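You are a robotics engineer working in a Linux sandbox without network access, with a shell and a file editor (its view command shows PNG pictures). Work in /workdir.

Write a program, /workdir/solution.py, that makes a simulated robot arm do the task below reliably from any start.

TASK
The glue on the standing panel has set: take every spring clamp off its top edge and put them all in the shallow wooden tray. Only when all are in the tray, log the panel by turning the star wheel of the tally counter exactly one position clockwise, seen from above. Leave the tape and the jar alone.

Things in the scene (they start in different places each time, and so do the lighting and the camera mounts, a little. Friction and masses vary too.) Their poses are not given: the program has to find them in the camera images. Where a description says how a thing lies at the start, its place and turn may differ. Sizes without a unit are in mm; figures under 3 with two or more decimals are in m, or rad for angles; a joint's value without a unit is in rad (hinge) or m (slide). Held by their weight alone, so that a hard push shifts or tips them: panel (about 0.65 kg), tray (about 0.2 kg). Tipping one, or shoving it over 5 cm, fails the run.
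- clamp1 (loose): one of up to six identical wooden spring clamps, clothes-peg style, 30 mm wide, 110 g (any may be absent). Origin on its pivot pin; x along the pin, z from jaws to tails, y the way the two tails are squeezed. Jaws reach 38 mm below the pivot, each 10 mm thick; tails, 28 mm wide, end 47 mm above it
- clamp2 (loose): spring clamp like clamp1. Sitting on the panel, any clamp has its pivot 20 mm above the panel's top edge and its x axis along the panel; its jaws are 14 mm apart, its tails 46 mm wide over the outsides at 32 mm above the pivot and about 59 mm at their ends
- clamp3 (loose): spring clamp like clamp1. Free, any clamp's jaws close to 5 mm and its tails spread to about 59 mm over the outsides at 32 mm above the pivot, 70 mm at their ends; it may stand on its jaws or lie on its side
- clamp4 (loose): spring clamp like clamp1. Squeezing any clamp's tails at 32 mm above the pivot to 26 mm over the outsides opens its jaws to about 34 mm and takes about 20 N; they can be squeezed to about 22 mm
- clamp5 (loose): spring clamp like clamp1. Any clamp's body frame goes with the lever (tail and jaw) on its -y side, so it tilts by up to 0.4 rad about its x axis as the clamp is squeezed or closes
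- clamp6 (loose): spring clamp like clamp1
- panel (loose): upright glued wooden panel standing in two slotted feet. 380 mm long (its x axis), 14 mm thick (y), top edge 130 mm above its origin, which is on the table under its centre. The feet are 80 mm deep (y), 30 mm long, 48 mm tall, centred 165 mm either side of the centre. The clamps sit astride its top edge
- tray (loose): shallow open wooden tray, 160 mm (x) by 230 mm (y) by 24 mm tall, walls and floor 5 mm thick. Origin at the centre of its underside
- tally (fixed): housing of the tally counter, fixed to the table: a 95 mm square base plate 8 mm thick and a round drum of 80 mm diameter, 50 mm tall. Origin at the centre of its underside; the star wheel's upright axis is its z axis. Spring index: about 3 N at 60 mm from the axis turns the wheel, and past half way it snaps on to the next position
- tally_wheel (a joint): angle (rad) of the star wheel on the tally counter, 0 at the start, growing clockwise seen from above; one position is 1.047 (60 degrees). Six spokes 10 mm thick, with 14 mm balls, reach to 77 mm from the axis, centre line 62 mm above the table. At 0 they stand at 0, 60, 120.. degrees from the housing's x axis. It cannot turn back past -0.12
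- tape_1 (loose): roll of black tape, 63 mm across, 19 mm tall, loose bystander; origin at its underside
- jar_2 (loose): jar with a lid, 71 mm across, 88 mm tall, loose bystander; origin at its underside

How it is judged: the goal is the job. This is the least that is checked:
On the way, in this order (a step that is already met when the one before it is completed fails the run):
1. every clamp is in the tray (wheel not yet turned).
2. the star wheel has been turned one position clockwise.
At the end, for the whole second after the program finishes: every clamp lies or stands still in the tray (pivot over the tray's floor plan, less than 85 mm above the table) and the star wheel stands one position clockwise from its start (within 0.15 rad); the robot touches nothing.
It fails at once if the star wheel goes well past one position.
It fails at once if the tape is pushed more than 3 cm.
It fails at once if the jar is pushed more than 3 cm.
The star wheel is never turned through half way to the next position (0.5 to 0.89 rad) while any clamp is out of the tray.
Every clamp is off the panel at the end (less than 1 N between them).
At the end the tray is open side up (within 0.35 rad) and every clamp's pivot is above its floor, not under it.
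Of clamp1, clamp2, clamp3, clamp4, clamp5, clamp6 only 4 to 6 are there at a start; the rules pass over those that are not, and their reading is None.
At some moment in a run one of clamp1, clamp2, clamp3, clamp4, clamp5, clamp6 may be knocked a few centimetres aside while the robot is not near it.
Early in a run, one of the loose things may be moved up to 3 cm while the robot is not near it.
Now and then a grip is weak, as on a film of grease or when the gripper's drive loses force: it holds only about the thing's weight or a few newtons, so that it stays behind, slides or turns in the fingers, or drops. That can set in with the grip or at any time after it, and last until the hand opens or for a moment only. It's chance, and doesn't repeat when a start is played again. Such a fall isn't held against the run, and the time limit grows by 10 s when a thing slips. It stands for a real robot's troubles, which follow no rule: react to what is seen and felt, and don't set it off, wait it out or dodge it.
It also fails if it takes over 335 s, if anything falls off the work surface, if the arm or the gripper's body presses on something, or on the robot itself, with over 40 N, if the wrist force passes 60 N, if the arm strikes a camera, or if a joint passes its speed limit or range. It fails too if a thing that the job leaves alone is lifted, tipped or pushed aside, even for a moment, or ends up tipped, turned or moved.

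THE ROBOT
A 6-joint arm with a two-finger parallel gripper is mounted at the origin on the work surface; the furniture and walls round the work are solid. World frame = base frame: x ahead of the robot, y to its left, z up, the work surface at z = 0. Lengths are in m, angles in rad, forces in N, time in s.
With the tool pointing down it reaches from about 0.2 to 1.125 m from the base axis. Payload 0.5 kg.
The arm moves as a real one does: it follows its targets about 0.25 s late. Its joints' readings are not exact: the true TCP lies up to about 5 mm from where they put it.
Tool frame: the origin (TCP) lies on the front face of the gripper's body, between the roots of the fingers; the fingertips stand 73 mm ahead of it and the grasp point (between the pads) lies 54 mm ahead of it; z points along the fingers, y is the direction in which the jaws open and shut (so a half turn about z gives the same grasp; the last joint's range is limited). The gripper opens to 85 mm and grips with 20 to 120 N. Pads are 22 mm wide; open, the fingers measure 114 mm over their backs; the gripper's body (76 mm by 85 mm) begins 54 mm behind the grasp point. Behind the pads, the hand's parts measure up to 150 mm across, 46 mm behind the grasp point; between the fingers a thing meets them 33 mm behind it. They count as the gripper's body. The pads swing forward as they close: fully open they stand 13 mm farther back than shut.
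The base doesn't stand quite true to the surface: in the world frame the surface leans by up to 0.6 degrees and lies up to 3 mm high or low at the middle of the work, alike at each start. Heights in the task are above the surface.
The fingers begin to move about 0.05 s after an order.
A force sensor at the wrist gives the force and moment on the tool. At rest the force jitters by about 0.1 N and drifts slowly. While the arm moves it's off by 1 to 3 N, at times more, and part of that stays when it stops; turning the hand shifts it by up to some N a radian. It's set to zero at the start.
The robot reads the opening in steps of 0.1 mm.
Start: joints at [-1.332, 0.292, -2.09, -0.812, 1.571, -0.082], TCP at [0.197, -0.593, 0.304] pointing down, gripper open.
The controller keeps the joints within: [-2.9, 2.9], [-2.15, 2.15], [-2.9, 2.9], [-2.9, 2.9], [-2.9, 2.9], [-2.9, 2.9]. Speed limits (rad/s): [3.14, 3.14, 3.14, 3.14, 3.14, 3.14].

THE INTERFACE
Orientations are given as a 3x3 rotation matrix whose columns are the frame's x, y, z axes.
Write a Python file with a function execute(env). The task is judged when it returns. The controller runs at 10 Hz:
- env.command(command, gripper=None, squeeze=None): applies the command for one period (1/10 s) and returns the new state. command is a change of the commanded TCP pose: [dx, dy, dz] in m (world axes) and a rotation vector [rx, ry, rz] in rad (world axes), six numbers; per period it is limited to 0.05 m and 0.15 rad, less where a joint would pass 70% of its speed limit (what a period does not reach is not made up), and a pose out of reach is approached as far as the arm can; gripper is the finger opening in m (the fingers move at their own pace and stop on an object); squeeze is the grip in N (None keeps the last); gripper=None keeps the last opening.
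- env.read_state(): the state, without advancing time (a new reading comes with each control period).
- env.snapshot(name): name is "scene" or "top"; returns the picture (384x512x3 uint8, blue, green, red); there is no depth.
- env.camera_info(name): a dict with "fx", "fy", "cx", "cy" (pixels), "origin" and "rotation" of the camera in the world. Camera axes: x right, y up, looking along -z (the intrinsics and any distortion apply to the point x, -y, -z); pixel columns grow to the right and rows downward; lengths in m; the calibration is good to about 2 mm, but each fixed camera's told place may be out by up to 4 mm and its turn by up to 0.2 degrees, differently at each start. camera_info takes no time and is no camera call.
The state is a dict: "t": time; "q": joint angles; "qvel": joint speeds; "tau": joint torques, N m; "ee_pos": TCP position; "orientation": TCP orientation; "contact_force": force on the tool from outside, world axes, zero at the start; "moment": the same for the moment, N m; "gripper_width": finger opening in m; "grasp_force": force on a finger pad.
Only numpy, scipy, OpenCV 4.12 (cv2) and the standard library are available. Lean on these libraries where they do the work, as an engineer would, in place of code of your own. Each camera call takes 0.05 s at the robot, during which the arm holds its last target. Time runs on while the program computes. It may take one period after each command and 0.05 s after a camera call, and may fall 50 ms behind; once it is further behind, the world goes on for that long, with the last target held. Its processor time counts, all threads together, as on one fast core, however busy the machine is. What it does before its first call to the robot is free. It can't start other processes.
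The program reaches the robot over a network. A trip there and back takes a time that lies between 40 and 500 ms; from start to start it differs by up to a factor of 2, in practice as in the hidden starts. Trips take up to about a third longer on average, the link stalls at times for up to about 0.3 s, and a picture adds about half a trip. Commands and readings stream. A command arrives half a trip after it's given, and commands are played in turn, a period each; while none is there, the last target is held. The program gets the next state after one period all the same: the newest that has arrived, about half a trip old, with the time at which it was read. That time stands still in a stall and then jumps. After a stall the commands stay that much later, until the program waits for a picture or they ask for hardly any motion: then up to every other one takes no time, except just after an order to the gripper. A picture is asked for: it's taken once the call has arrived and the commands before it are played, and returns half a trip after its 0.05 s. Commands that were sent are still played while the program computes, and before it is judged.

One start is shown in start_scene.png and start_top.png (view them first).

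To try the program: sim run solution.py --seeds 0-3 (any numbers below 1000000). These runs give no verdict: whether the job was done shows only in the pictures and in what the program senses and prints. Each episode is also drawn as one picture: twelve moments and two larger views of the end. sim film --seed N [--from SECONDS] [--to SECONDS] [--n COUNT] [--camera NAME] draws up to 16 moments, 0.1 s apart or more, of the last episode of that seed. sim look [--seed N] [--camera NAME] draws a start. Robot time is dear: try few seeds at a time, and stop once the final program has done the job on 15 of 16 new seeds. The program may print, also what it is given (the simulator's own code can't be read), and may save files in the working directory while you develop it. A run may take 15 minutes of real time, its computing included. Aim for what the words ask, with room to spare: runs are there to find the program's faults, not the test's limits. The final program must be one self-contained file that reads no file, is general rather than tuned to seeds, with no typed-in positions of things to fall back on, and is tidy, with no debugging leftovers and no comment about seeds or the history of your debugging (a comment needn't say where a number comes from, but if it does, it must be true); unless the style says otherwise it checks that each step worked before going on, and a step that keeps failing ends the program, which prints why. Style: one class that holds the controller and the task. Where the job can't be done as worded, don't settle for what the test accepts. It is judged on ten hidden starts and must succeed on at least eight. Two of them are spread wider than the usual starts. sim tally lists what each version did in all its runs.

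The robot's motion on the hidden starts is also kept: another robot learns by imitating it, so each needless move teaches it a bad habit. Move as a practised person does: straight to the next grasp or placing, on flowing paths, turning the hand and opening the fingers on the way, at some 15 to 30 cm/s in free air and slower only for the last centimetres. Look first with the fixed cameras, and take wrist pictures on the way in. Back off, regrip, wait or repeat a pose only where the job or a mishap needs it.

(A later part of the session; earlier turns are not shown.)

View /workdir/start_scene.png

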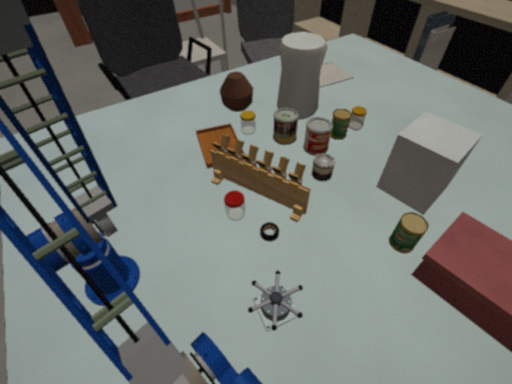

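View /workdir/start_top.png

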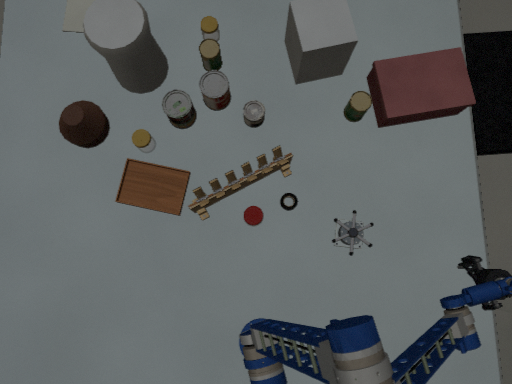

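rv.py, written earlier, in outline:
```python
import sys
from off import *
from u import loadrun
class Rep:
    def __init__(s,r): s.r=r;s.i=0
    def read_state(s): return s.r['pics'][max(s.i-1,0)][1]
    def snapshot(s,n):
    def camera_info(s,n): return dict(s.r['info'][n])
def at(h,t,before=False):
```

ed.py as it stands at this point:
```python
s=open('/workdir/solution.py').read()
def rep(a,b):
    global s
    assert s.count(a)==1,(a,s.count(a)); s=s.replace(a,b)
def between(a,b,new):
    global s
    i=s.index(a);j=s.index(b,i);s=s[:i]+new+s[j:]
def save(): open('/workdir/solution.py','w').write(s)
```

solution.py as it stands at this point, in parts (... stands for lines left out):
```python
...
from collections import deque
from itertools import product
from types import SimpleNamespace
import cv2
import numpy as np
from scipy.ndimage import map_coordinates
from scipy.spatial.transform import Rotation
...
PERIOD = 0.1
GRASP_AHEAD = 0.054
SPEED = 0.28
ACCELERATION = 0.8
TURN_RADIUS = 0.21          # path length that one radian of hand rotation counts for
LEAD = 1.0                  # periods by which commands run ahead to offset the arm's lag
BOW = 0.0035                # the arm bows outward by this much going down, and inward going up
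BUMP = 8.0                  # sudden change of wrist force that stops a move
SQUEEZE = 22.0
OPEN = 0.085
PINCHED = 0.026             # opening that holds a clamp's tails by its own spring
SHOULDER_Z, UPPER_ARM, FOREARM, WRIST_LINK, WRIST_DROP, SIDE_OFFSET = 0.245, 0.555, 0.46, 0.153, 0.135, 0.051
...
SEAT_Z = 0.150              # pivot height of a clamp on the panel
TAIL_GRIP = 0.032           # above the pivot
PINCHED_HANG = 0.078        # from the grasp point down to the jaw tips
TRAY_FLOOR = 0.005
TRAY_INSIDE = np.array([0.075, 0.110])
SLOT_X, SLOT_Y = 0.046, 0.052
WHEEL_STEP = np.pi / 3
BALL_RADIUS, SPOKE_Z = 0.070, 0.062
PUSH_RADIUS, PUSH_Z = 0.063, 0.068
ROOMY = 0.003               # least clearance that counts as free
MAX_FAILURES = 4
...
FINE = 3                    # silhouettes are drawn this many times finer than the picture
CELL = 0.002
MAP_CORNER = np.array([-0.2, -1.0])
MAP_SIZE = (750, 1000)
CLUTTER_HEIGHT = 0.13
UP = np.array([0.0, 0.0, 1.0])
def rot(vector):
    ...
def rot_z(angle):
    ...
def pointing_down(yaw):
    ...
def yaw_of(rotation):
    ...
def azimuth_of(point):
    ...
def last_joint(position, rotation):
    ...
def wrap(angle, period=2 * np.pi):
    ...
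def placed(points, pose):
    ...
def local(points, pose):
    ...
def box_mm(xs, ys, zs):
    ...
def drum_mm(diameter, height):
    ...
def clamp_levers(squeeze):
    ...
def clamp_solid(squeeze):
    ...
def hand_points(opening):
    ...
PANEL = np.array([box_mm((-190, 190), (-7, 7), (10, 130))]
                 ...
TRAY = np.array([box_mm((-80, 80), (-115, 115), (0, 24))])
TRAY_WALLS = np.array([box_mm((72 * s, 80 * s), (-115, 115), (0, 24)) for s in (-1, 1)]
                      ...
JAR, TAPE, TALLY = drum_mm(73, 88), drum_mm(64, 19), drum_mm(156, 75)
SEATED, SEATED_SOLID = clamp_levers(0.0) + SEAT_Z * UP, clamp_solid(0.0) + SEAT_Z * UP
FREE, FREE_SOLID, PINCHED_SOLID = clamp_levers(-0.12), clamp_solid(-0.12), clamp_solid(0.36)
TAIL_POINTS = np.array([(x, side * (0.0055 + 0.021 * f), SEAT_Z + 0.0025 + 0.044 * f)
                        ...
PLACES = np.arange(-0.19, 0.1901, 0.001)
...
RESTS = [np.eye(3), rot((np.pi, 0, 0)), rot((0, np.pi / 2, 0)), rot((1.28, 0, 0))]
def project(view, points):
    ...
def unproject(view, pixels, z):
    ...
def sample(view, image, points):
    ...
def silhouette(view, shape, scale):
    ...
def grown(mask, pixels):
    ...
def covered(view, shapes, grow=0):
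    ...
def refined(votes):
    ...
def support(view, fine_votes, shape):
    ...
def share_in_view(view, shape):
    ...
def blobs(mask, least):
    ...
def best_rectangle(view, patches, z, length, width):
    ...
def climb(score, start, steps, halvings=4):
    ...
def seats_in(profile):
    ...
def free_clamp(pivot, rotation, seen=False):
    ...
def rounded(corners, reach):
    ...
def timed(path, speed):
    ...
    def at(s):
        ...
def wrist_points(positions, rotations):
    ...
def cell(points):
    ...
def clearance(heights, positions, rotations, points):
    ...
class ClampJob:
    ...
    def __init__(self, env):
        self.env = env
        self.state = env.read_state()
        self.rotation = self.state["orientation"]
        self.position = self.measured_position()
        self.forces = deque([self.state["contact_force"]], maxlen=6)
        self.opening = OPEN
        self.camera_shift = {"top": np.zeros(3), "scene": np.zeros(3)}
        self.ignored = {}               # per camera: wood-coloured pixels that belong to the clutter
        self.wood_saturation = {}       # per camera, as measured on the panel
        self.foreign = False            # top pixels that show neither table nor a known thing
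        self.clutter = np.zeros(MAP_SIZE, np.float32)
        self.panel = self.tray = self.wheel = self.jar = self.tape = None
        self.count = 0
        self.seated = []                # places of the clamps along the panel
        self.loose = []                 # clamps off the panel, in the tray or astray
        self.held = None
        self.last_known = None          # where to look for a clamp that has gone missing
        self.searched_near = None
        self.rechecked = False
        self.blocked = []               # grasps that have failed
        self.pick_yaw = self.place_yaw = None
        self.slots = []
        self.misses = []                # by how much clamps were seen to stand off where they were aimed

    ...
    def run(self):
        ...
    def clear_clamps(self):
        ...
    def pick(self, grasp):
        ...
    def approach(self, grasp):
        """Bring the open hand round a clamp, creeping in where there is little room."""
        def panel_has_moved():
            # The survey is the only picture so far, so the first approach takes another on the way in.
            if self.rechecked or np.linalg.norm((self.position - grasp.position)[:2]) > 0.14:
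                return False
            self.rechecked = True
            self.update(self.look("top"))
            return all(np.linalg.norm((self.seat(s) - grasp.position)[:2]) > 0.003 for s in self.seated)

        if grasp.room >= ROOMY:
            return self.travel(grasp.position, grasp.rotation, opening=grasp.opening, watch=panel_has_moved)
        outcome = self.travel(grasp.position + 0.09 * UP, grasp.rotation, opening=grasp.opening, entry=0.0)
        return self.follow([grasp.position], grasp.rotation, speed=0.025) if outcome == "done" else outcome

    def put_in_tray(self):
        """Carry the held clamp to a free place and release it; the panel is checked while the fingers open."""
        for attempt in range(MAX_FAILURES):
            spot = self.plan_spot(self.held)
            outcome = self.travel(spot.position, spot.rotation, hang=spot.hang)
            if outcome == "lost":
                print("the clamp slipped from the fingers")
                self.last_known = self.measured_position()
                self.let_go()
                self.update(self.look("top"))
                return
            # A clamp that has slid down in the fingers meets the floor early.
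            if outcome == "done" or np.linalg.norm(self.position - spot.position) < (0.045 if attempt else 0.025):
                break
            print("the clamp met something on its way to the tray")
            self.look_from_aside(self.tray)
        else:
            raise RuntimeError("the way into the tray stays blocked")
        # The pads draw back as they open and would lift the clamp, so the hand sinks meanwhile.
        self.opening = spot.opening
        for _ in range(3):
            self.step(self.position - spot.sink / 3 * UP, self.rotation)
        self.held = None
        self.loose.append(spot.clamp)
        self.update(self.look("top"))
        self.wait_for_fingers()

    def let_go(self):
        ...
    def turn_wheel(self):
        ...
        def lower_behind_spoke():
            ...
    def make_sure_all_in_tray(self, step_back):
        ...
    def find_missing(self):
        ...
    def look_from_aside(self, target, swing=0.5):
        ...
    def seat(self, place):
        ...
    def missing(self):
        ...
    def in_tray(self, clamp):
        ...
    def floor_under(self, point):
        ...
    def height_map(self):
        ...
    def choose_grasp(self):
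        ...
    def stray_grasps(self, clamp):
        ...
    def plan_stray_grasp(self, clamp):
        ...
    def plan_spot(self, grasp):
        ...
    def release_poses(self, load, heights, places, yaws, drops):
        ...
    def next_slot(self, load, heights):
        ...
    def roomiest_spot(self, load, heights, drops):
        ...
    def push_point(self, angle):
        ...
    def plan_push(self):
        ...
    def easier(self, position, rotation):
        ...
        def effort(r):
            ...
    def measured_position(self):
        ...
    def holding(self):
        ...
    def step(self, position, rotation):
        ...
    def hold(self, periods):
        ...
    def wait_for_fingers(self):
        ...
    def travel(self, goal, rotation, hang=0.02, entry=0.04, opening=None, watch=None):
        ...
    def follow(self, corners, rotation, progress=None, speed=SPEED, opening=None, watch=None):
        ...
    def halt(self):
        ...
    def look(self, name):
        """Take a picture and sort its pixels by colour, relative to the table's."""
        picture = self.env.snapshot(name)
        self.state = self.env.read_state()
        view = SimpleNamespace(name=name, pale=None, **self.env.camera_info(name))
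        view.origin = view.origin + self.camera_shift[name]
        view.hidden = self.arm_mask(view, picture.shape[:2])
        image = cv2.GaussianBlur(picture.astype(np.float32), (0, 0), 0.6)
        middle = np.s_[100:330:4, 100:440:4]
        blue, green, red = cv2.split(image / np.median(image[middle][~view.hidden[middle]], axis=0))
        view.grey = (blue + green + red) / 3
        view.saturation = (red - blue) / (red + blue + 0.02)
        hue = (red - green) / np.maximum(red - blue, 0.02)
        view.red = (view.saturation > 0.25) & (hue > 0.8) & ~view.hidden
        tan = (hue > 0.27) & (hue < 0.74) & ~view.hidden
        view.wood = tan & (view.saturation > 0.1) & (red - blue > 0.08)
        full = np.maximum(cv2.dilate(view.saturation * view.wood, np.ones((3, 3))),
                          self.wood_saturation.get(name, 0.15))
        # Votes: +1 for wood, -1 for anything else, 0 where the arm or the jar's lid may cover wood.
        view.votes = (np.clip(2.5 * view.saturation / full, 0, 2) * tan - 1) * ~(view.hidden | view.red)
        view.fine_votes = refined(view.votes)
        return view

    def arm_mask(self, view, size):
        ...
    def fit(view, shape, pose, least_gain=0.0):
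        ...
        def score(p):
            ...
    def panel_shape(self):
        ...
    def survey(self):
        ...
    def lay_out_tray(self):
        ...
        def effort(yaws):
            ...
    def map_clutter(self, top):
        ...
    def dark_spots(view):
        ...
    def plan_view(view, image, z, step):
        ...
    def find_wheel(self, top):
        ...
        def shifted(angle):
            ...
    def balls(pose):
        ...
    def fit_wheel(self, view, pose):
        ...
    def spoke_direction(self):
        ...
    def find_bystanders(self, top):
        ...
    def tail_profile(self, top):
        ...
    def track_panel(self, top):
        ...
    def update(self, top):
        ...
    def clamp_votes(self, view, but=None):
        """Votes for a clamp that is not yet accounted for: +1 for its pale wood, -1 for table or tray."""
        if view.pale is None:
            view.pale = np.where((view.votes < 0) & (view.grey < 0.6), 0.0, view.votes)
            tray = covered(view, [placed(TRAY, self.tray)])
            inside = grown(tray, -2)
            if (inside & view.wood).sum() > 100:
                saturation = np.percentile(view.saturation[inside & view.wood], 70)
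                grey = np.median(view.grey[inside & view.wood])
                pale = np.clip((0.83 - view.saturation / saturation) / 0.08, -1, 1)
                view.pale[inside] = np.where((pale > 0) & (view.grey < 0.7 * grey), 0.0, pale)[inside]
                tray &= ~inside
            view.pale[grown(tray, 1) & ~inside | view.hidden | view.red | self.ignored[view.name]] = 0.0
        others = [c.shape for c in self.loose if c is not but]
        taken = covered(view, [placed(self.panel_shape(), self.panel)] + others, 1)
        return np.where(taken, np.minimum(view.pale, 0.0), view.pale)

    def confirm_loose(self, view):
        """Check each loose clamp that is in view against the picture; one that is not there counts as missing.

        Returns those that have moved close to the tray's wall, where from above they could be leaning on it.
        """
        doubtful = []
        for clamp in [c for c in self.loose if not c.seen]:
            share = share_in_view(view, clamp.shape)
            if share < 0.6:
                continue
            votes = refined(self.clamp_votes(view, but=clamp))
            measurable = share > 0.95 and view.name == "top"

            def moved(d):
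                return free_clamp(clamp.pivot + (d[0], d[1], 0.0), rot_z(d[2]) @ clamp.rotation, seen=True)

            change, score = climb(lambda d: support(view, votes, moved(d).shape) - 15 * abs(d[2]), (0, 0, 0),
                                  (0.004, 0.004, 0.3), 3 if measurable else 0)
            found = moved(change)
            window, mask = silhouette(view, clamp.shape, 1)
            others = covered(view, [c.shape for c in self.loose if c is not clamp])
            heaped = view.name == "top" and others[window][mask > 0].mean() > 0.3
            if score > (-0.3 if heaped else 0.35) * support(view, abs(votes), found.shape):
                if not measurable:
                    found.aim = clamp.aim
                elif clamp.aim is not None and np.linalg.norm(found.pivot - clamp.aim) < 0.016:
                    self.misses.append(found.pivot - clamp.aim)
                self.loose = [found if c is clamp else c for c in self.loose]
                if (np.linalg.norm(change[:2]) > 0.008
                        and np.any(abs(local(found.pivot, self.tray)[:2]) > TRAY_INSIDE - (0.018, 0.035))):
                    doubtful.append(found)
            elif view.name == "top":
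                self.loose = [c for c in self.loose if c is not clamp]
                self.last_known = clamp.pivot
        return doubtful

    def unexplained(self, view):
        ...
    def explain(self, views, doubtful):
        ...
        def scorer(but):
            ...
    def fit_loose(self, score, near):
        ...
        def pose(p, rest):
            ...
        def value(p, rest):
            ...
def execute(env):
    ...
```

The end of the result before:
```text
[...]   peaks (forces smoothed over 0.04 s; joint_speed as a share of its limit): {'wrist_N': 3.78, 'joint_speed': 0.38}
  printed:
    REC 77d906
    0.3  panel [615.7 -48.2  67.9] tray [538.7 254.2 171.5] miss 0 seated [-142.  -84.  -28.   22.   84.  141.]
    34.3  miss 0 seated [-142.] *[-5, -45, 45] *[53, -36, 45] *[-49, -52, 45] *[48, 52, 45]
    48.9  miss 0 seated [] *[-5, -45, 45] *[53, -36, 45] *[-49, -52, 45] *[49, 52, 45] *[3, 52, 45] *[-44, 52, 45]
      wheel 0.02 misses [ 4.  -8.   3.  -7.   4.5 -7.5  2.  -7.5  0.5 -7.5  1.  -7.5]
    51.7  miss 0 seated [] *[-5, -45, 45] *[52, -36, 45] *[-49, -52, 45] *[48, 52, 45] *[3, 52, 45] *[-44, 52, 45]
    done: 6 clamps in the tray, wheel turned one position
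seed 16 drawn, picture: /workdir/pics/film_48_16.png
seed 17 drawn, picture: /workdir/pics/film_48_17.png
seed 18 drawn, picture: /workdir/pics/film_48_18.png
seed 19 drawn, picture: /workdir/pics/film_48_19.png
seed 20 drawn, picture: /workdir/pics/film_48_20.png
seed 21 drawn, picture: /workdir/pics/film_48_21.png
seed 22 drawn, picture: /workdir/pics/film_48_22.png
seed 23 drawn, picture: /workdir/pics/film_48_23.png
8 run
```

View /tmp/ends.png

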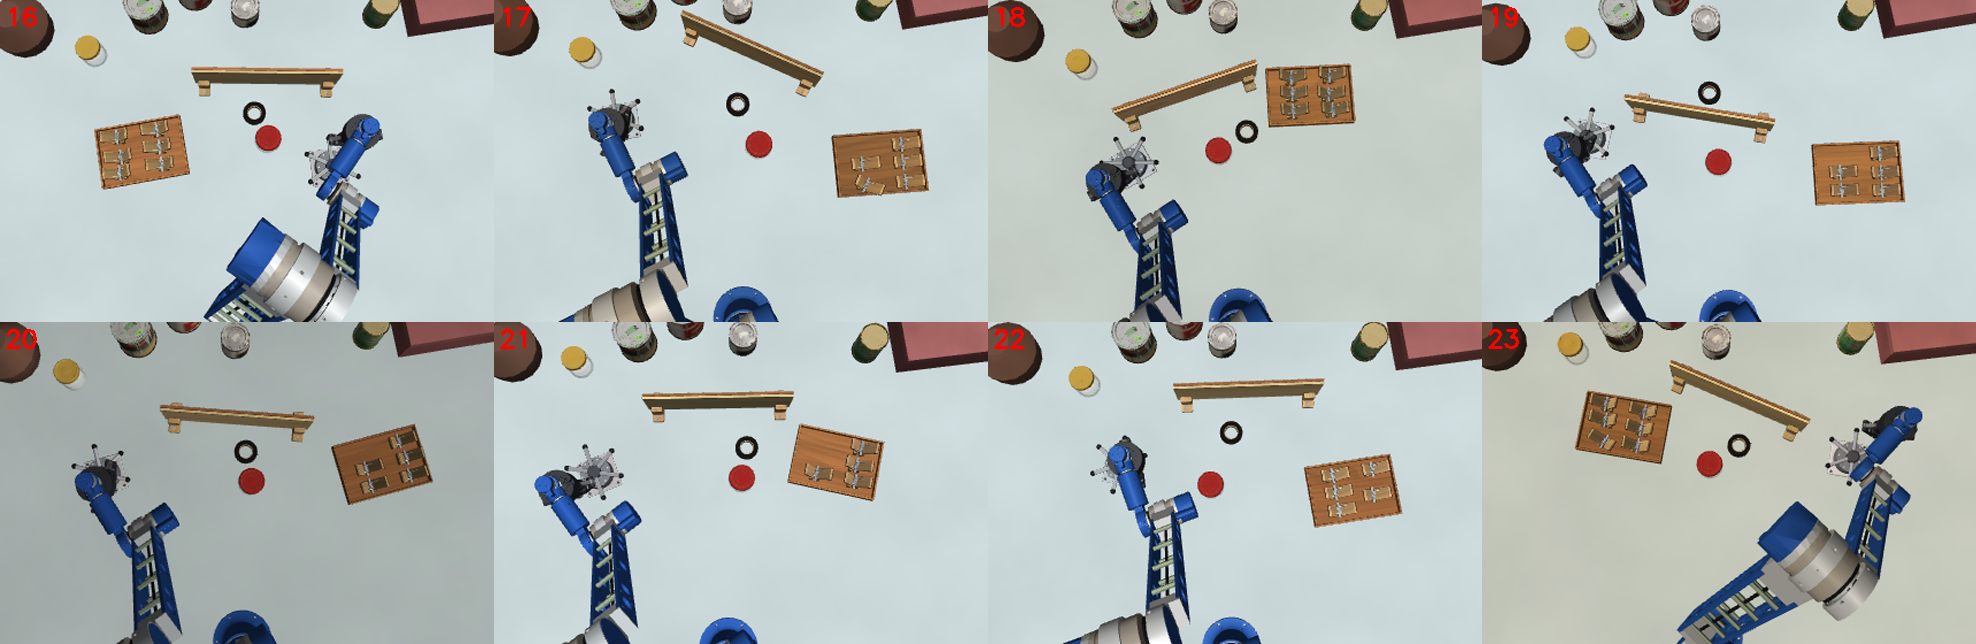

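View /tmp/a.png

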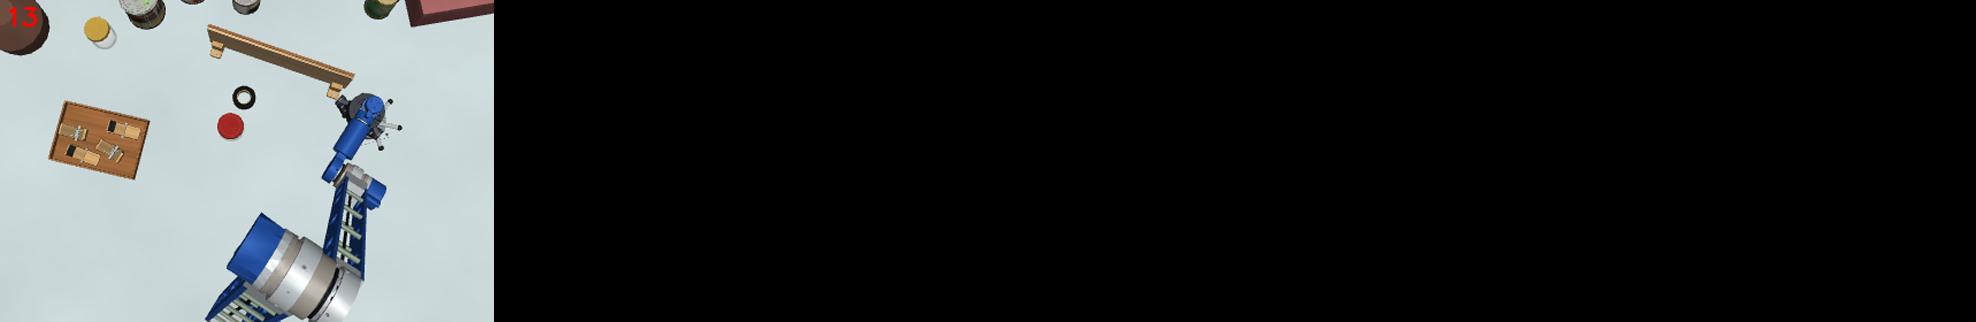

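```bash
cd /workdir; python3 rv.py cabe9b:11.2:.377:-.36 cabe9b:19.1:.377:-.36 cabe9b:57:.377:-.36;  python3 - <<'E'
from rv import *
r=loadrun('data/run_e164a7.pkl');e=Rep(r);j=ClampJob(e);j.survey()
for i,(n,s,im) in enumerate(r['pics'][:6]):
  if n=='top':
    e.i=i;v=j.look('top');print(s['t'],share_in_view(v,placed(TRAY,j.tray)),j.fit(v,TRAY,j.tray))
E
sim film --seed 22 --from 2 --to 8 --n 16 --camera scene
```

View /tmp/a.png

```text
cabe9b:11.2:.377:-.36 []
cabe9b:19.1:.377:-.36 []
cabe9b:57:.377:-.36 []
0.125 1.0 [ 0.38332837 -0.30666146  3.31028099]
2.4917 0.2505467041549516 [ 0.38432837 -0.30766146  3.31965599]
4.075 0.6013745704467354 [ 0.38332837 -0.30416146  3.30715599]
8.0917 0.33676975945017185 [ 0.40032837 -0.31816146  3.31340599]
11.3583 0.8156825991877539 [ 0.40082837 -0.31516146  3.30715599]
picture: /workdir/pics/part_5_22.png
```

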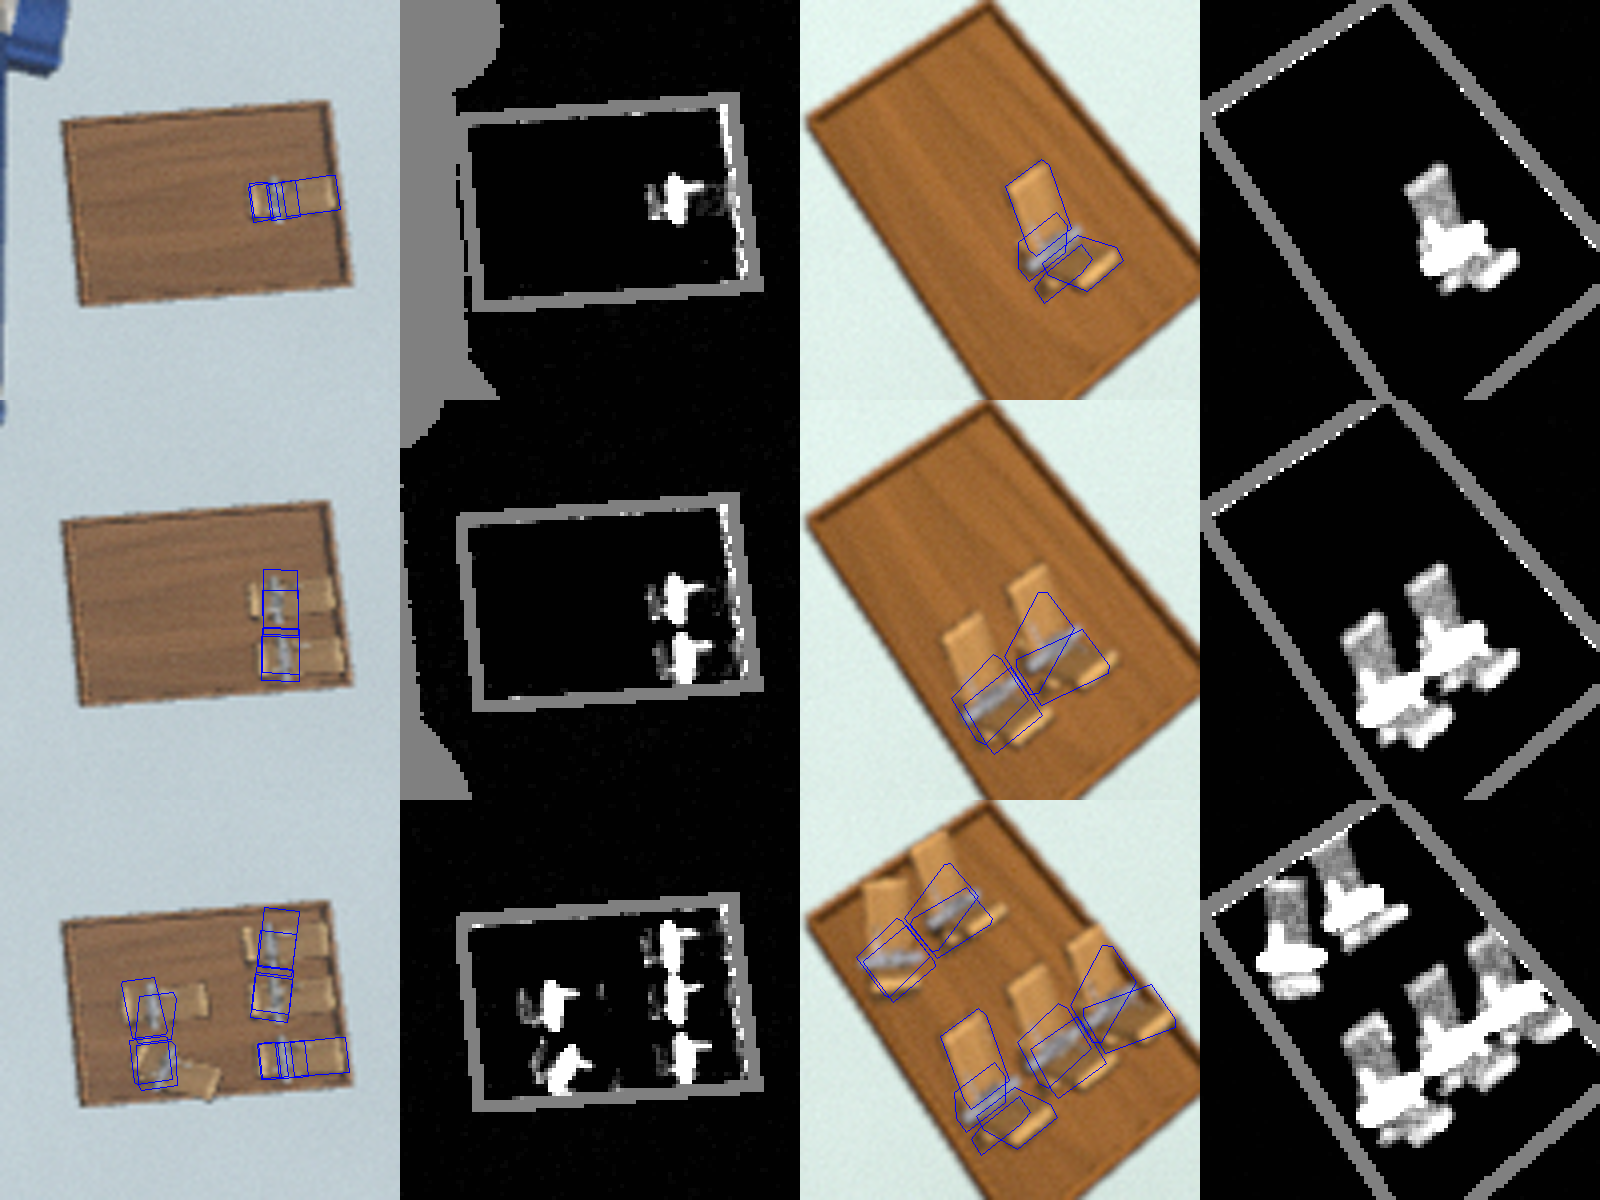

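```bash
cd /workdir; python3 - <<'E'
from rv import *
import glob
np.set_printoptions(precision=2,suppress=True)
for f in glob.glob('data/run_*.pkl'):
  r=loadrun(f)
  if 'notes' not in r: continue
  N=[n for n in r['notes'] if len(n[2]['loose'])>=1 and all(c.rotation[2,2]>.99 for c in n[2]['loose']) and all(c.seen for c in n[2]['loose'])]
  if not N: continue
  n=N[-1];e=Rep(r);j=ClampJob(e);j.survey();j.__dict__.update(n[2]);o=f[9:15]
  i=n[0]-1;i-=r['pics'][i][0]=='scene'
  for nm in('top','scene'):
    e.i=i
    if nm=='scene' and not any(p[0]=='scene' for p in r['pics'][i:i+2]): continue
    v=j.look(nm);im=cv2.GaussianBlur(r['pics'][e.i-1][2].astype('f4'),(0,0),.6);im/=np.median(im[100:330:4,100:440:4][~v.hidden[100:330:4,100:440:4]],0)
    hue=(im[...,2]-im[...,1])/np.maximum(im[...,2]-im[...,0],.02)
    sh=[FREE@c.rotation.T+c.pivot for c in j.loose];ins=covered(v,[placed(TRAY,j.tray)],-2)&~v.hidden
    C=covered(v,sh,-1)&ins&(v.saturation>.13);Tt=ins&~covered(v,sh,2)
    if C.sum()<20 or Tt.sum()<100: continue
    h0=np.median(hue[Tt]);s0=np.median(v.saturation[Tt]);P=lambda a,m,q:np.percentile(a[m],q)
    a=(h0-hue)/.1;b=(1-v.saturation/s0)/.3
    o+=f' | {nm} s0 {s0:.2f} clamp a{P(a,C,[10,50])} b{P(b,C,[10,50])} sum{P(a+b,C,[5,50])} tray a{P(a,Tt,[90,99])} sum{P(a+b,Tt,[90,99])}'
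  print(o)
E
```

View /workdir/pics/part_5_22.png

```text
0d3d1e | top s0 0.41 clamp a[0.29 0.49] b[0.75 0.9 ] sum[1.06 1.44] tray a[0.1  0.22] sum[0.11 0.27]
5db6cf | top s0 0.40 clamp a[0.52 1.05] b[0.86 1.05] sum[1.25 2.15] tray a[0.14 0.28] sum[0.16 0.5 ]
85bd1b | top s0 0.42 clamp a[0.68 0.87] b[1.01 1.11] sum[1.68 2.06] tray a[0.14 0.26] sum[0.12 0.25]
af1173 | top s0 0.39 clamp a[0.11 0.66] b[0.93 1.08] sum[1.28 1.79] tray a[0.1  0.18] sum[0.1  0.19]
29ab99 | top s0 0.31 clamp a[0.71 1.06] b[0.87 0.98] sum[1.6  2.07] tray a[0.13 0.26] sum[0.2  0.92]
cabe9b | top s0 0.31 clamp a[0.39 0.65] b[0.26 0.41] sum[0.79 1.08] tray a[0.16 0.28] sum[0.21 0.6 ] | scene s0 0.52 clamp a[-0.31  0.28] b[0.55 0.68] sum[0.64 0.99] tray a[0.12 0.22] sum[0.1  0.21]
20d208 | top s0 0.32 clamp a[0.31 0.68] b[0.74 0.88] sum[1.21 1.59] tray a[0.12 0.2 ] sum[0.13 0.33]
d3cfe3 | top s0 0.41 clamp a[0.51 0.95] b[0.71 0.87] sum[1.14 1.88] tray a[0.13 0.34] sum[0.12 0.33]
ff01c3 | top s0 0.42 clamp a[0.46 0.79] b[0.81 0.99] sum[0.76 1.83] tray a[0.13 0.22] sum[0.12 0.37]
77d906 | top s0 0.40 clamp a[0.59 1.1 ] b[0.84 1.11] sum[1.55 2.21] tray a[0.11 0.19] sum[0.1  0.23]
1842d3 | top s0 0.41 clamp a[0.33 0.65] b[0.64 0.94] sum[1.11 1.62] tray a[0.11 0.2 ] sum[0.11 0.21]
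b4ac3f | top s0 0.40 clamp a[0.19 0.65] b[0.78 0.92] sum[1.3  1.59] tray a[0.11 0.21] sum[0.14 0.63]
4494bf | top s0 0.25 clamp a[0.71 1.18] b[0.46 0.96] sum[1.57 2.04] tray a[0.17 0.27] sum[0.32 0.7 ]
6e8bfd | top s0 0.42 clamp a[0.34 0.76] b[0.84 1.01] sum[1.4  1.79] tray a[0.12 0.23] sum[0.12 0.28] | scene s0 0.57 clamp a[-0.1  0.6] b[0.86 1.04] sum[1.09 1.6 ] tray a[0.12 0.24] sum[0.12 0.34]
290292 | top s0 0.38 clamp a[0.26 0.64] b[0.66 0.87] sum[0.96 1.57] tray a[0.12 0.21] sum[0.15 0.31]
abe744 | top s0 0.40 clamp a[0.33 0.8 ] b[0.79 0.96] sum[1.31 1.82] tray a[0.11 0.21] sum[0.11 0.18]
8ef2f3 | top s0 0.40 clamp a[0.86 1.15] b[0.73 0.91] sum[1.39 2.1 ] tray a[0.1  0.28] sum[0.1  0.26]
e164a7 | top s0 0.42 clamp a[0.87 1.15] b[0.99 1.1 ] sum[1.99 2.28] tray a[0.13 0.29] sum[0.12 0.33]
```

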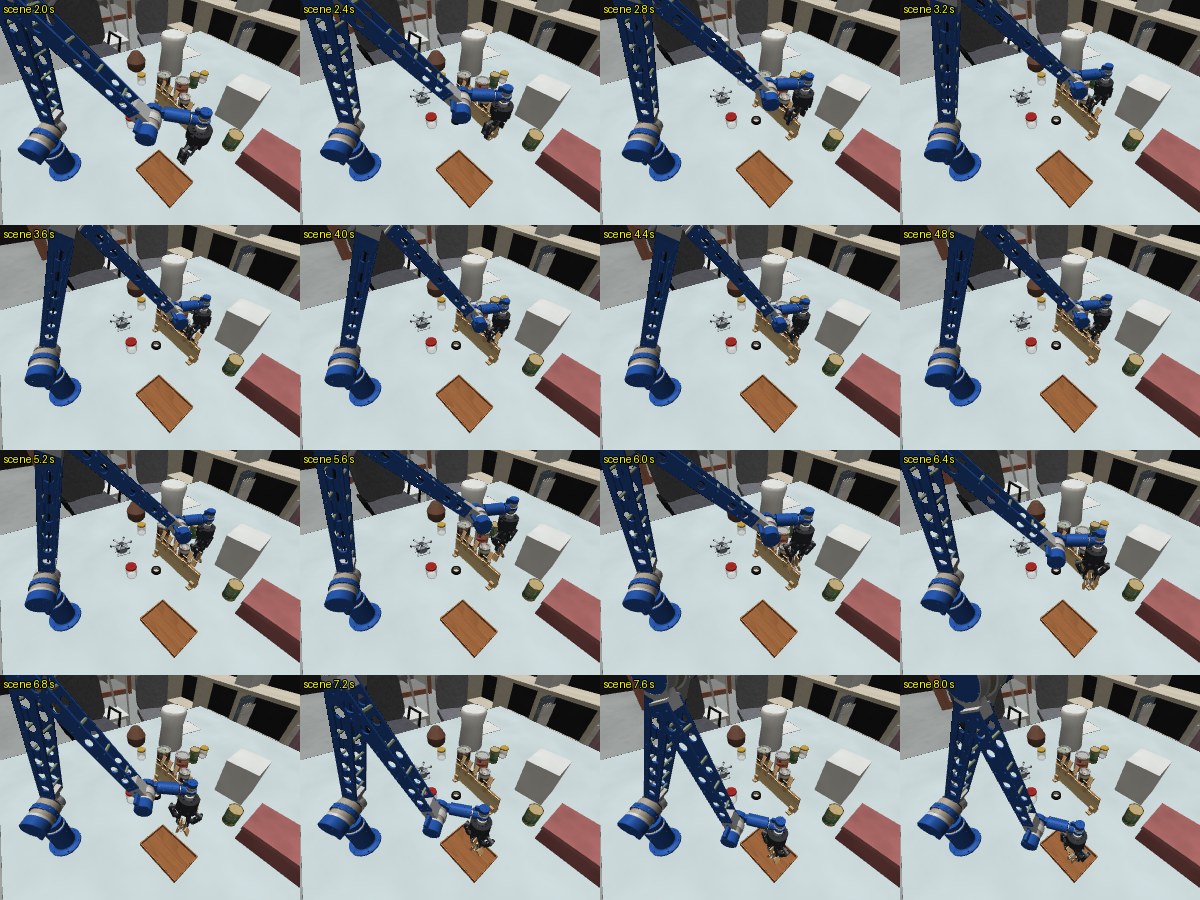

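```bash
cd /workdir; python3 - <<'E'
from ed import *
rep("""        hue = (red - green) / np.maximum(red - blue, 0.02)
        view.red = (view.saturation > 0.25) & (hue > 0.8) & ~view.hidden
        tan = (hue > 0.27) & (hue < 0.74) & ~view.hidden
""","""        view.hue = (red - green) / np.maximum(red - blue, 0.02)        # 0 for yellow, 1 for red
        view.red = (view.saturation > 0.25) & (view.hue > 0.8) & ~view.hidden
        tan = (view.hue > 0.27) & (view.hue < 0.74) & ~view.hidden
""")
between("            if (inside & view.wood).sum() > 100:","        others = [c.shape",'''            floor = inside & view.wood
            if floor.sum() > 100:
                # Clamps are yellower and less saturated than the tray; glare can cancel either difference.
                yellower = np.clip((np.percentile(view.hue[floor], 70) - view.hue) / 0.1, -0.3, 1.5)
                greyer = (1 - view.saturation / np.percentile(view.saturation[floor], 70)) / 0.3
                pale = np.clip((yellower + greyer - 0.65) / 0.25, -1, 1)
                shaded = view.grey < 0.75 * np.median(view.grey[floor])
                view.pale[inside] = np.where(shaded, np.minimum(pale, 0.0), pale)[inside]
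                tray &= ~inside
            view.pale[grown(tray, 1) & ~inside | view.hidden | view.red | self.ignored[view.name]] = 0.0
''')
rep("else 0.35) * support","else 0.2) * support")
between("        def panel_has_moved():","        outcome = self.travel(grasp.position + 0.09",'''        def clamp_has_moved():
            return (self.early_look("panel", grasp.position)
                    and all(np.linalg.norm((self.seat(s) - grasp.position)[:2]) > 0.003 for s in self.seated))

        if grasp.room >= ROOMY:
            return self.travel(grasp.position, grasp.rotation, opening=grasp.opening, watch=clamp_has_moved)
''')
rep("    def put_in_tray(",'''    def early_look(self, thing, goal):
        """Things may be moved early on, so the first approach to each takes a picture on the way in."""
        if thing in self.rechecked or np.linalg.norm((self.position - goal)[:2]) > 0.14:
            return False
        self.rechecked.add(thing)
        self.update(self.look("top"))
        return True

    def put_in_tray(''')
rep("self.rechecked = False","self.rechecked = set()")
rep("""            spot = self.plan_spot(self.held)
            outcome = self.travel(spot.position, spot.rotation, hang=spot.hang)
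""","""            spot, tray = self.plan_spot(self.held), self.tray
            outcome = self.travel(spot.position, spot.rotation, hang=spot.hang, watch=lambda: (
                self.early_look("tray", spot.position) and np.linalg.norm((self.tray - tray)[:2]) > 0.005))
            if outcome == "interrupted":
                continue
""")
rep("""        for attempt in range(MAX_FAILURES):
            spot, tray""","""        reach = 0.025       # a clamp that has slid down in the fingers meets the floor early
        for _ in range(MAX_FAILURES):
            spot, tray""")
rep("""            # A clamp that has slid down in the fingers meets the floor early.
""","")
rep("< (0.045 if attempt else 0.025):","< reach:")
rep("""on its way to the tray")
""","""on its way to the tray")
            reach += 0.015
""")
save()
E
cat > reg.py <<'E'
from rv import *
import glob
np.set_printoptions(precision=0,suppress=True)
for f in glob.glob('data/run_*.pkl'):
  r=loadrun(f)
  if 'notes' not in r: continue
  e=Rep(r);j=ClampJob(e);j.survey();rat=[];o=''
  for n,name,d in r['notes'][1:]:
    if not d['loose'] or any(c.rotation[2,2]<.99 or not hasattr(c,'shape') for c in d['loose']): continue
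    j.__dict__.update({k:v for k,v in d.items() if k!='rechecked'});e.i=n-1-(r['pics'][n-1][0]=='scene')
    if r['pics'][e.i][0]!='top': continue
    v=j.look('top')
    for c in j.loose:
      if share_in_view(v,c.shape)>.6: w=refined(j.clamp_votes(v,c));rat.append(support(v,w,c.shape)/support(v,abs(w),c.shape))
    if j.unexplained(v): o+=' U%.0f'%r['pics'][n-1][1]['t']
  if rat: print(f[9:15],len(rat),np.percentile(rat,[0,10,50])*100,o)
E
python3 reg.py; python3 rv.py cabe9b:11.2:.377:-.36 cabe9b:57:.377:-.36 4494bf:41:.44:-.37
```

View /tmp/a.png

```text
0d3d1e 23 [86. 88. 93.] 
5db6cf 34 [87. 89. 91.] 
85bd1b 2 [99. 99. 99.] 
29ab99 3 [95. 96. 98.] 
cabe9b 1 [97. 97. 97.] 
20d208 13 [94. 95. 96.] 
77d906 32 [91. 92. 94.] 
4494bf 23 [95. 96. 98.] 
290292 17 [85. 86. 87.] 
abe744 4 [93. 93. 93.] 
8ef2f3 35 [89. 91. 95.] 
e164a7 25 [98. 98. 99.] 
cabe9b:11.2:.377:-.36 []
cabe9b:57:.377:-.36 [(array([393.04761905, 223.98412698]), 63), (array([392.81818182, 209.52727273]), 55), (array([363.9122807, 244.       ]), 57), (array([362.61363636, 224.65909091]), 44)]
4494bf:41:.44:-.37 []
```

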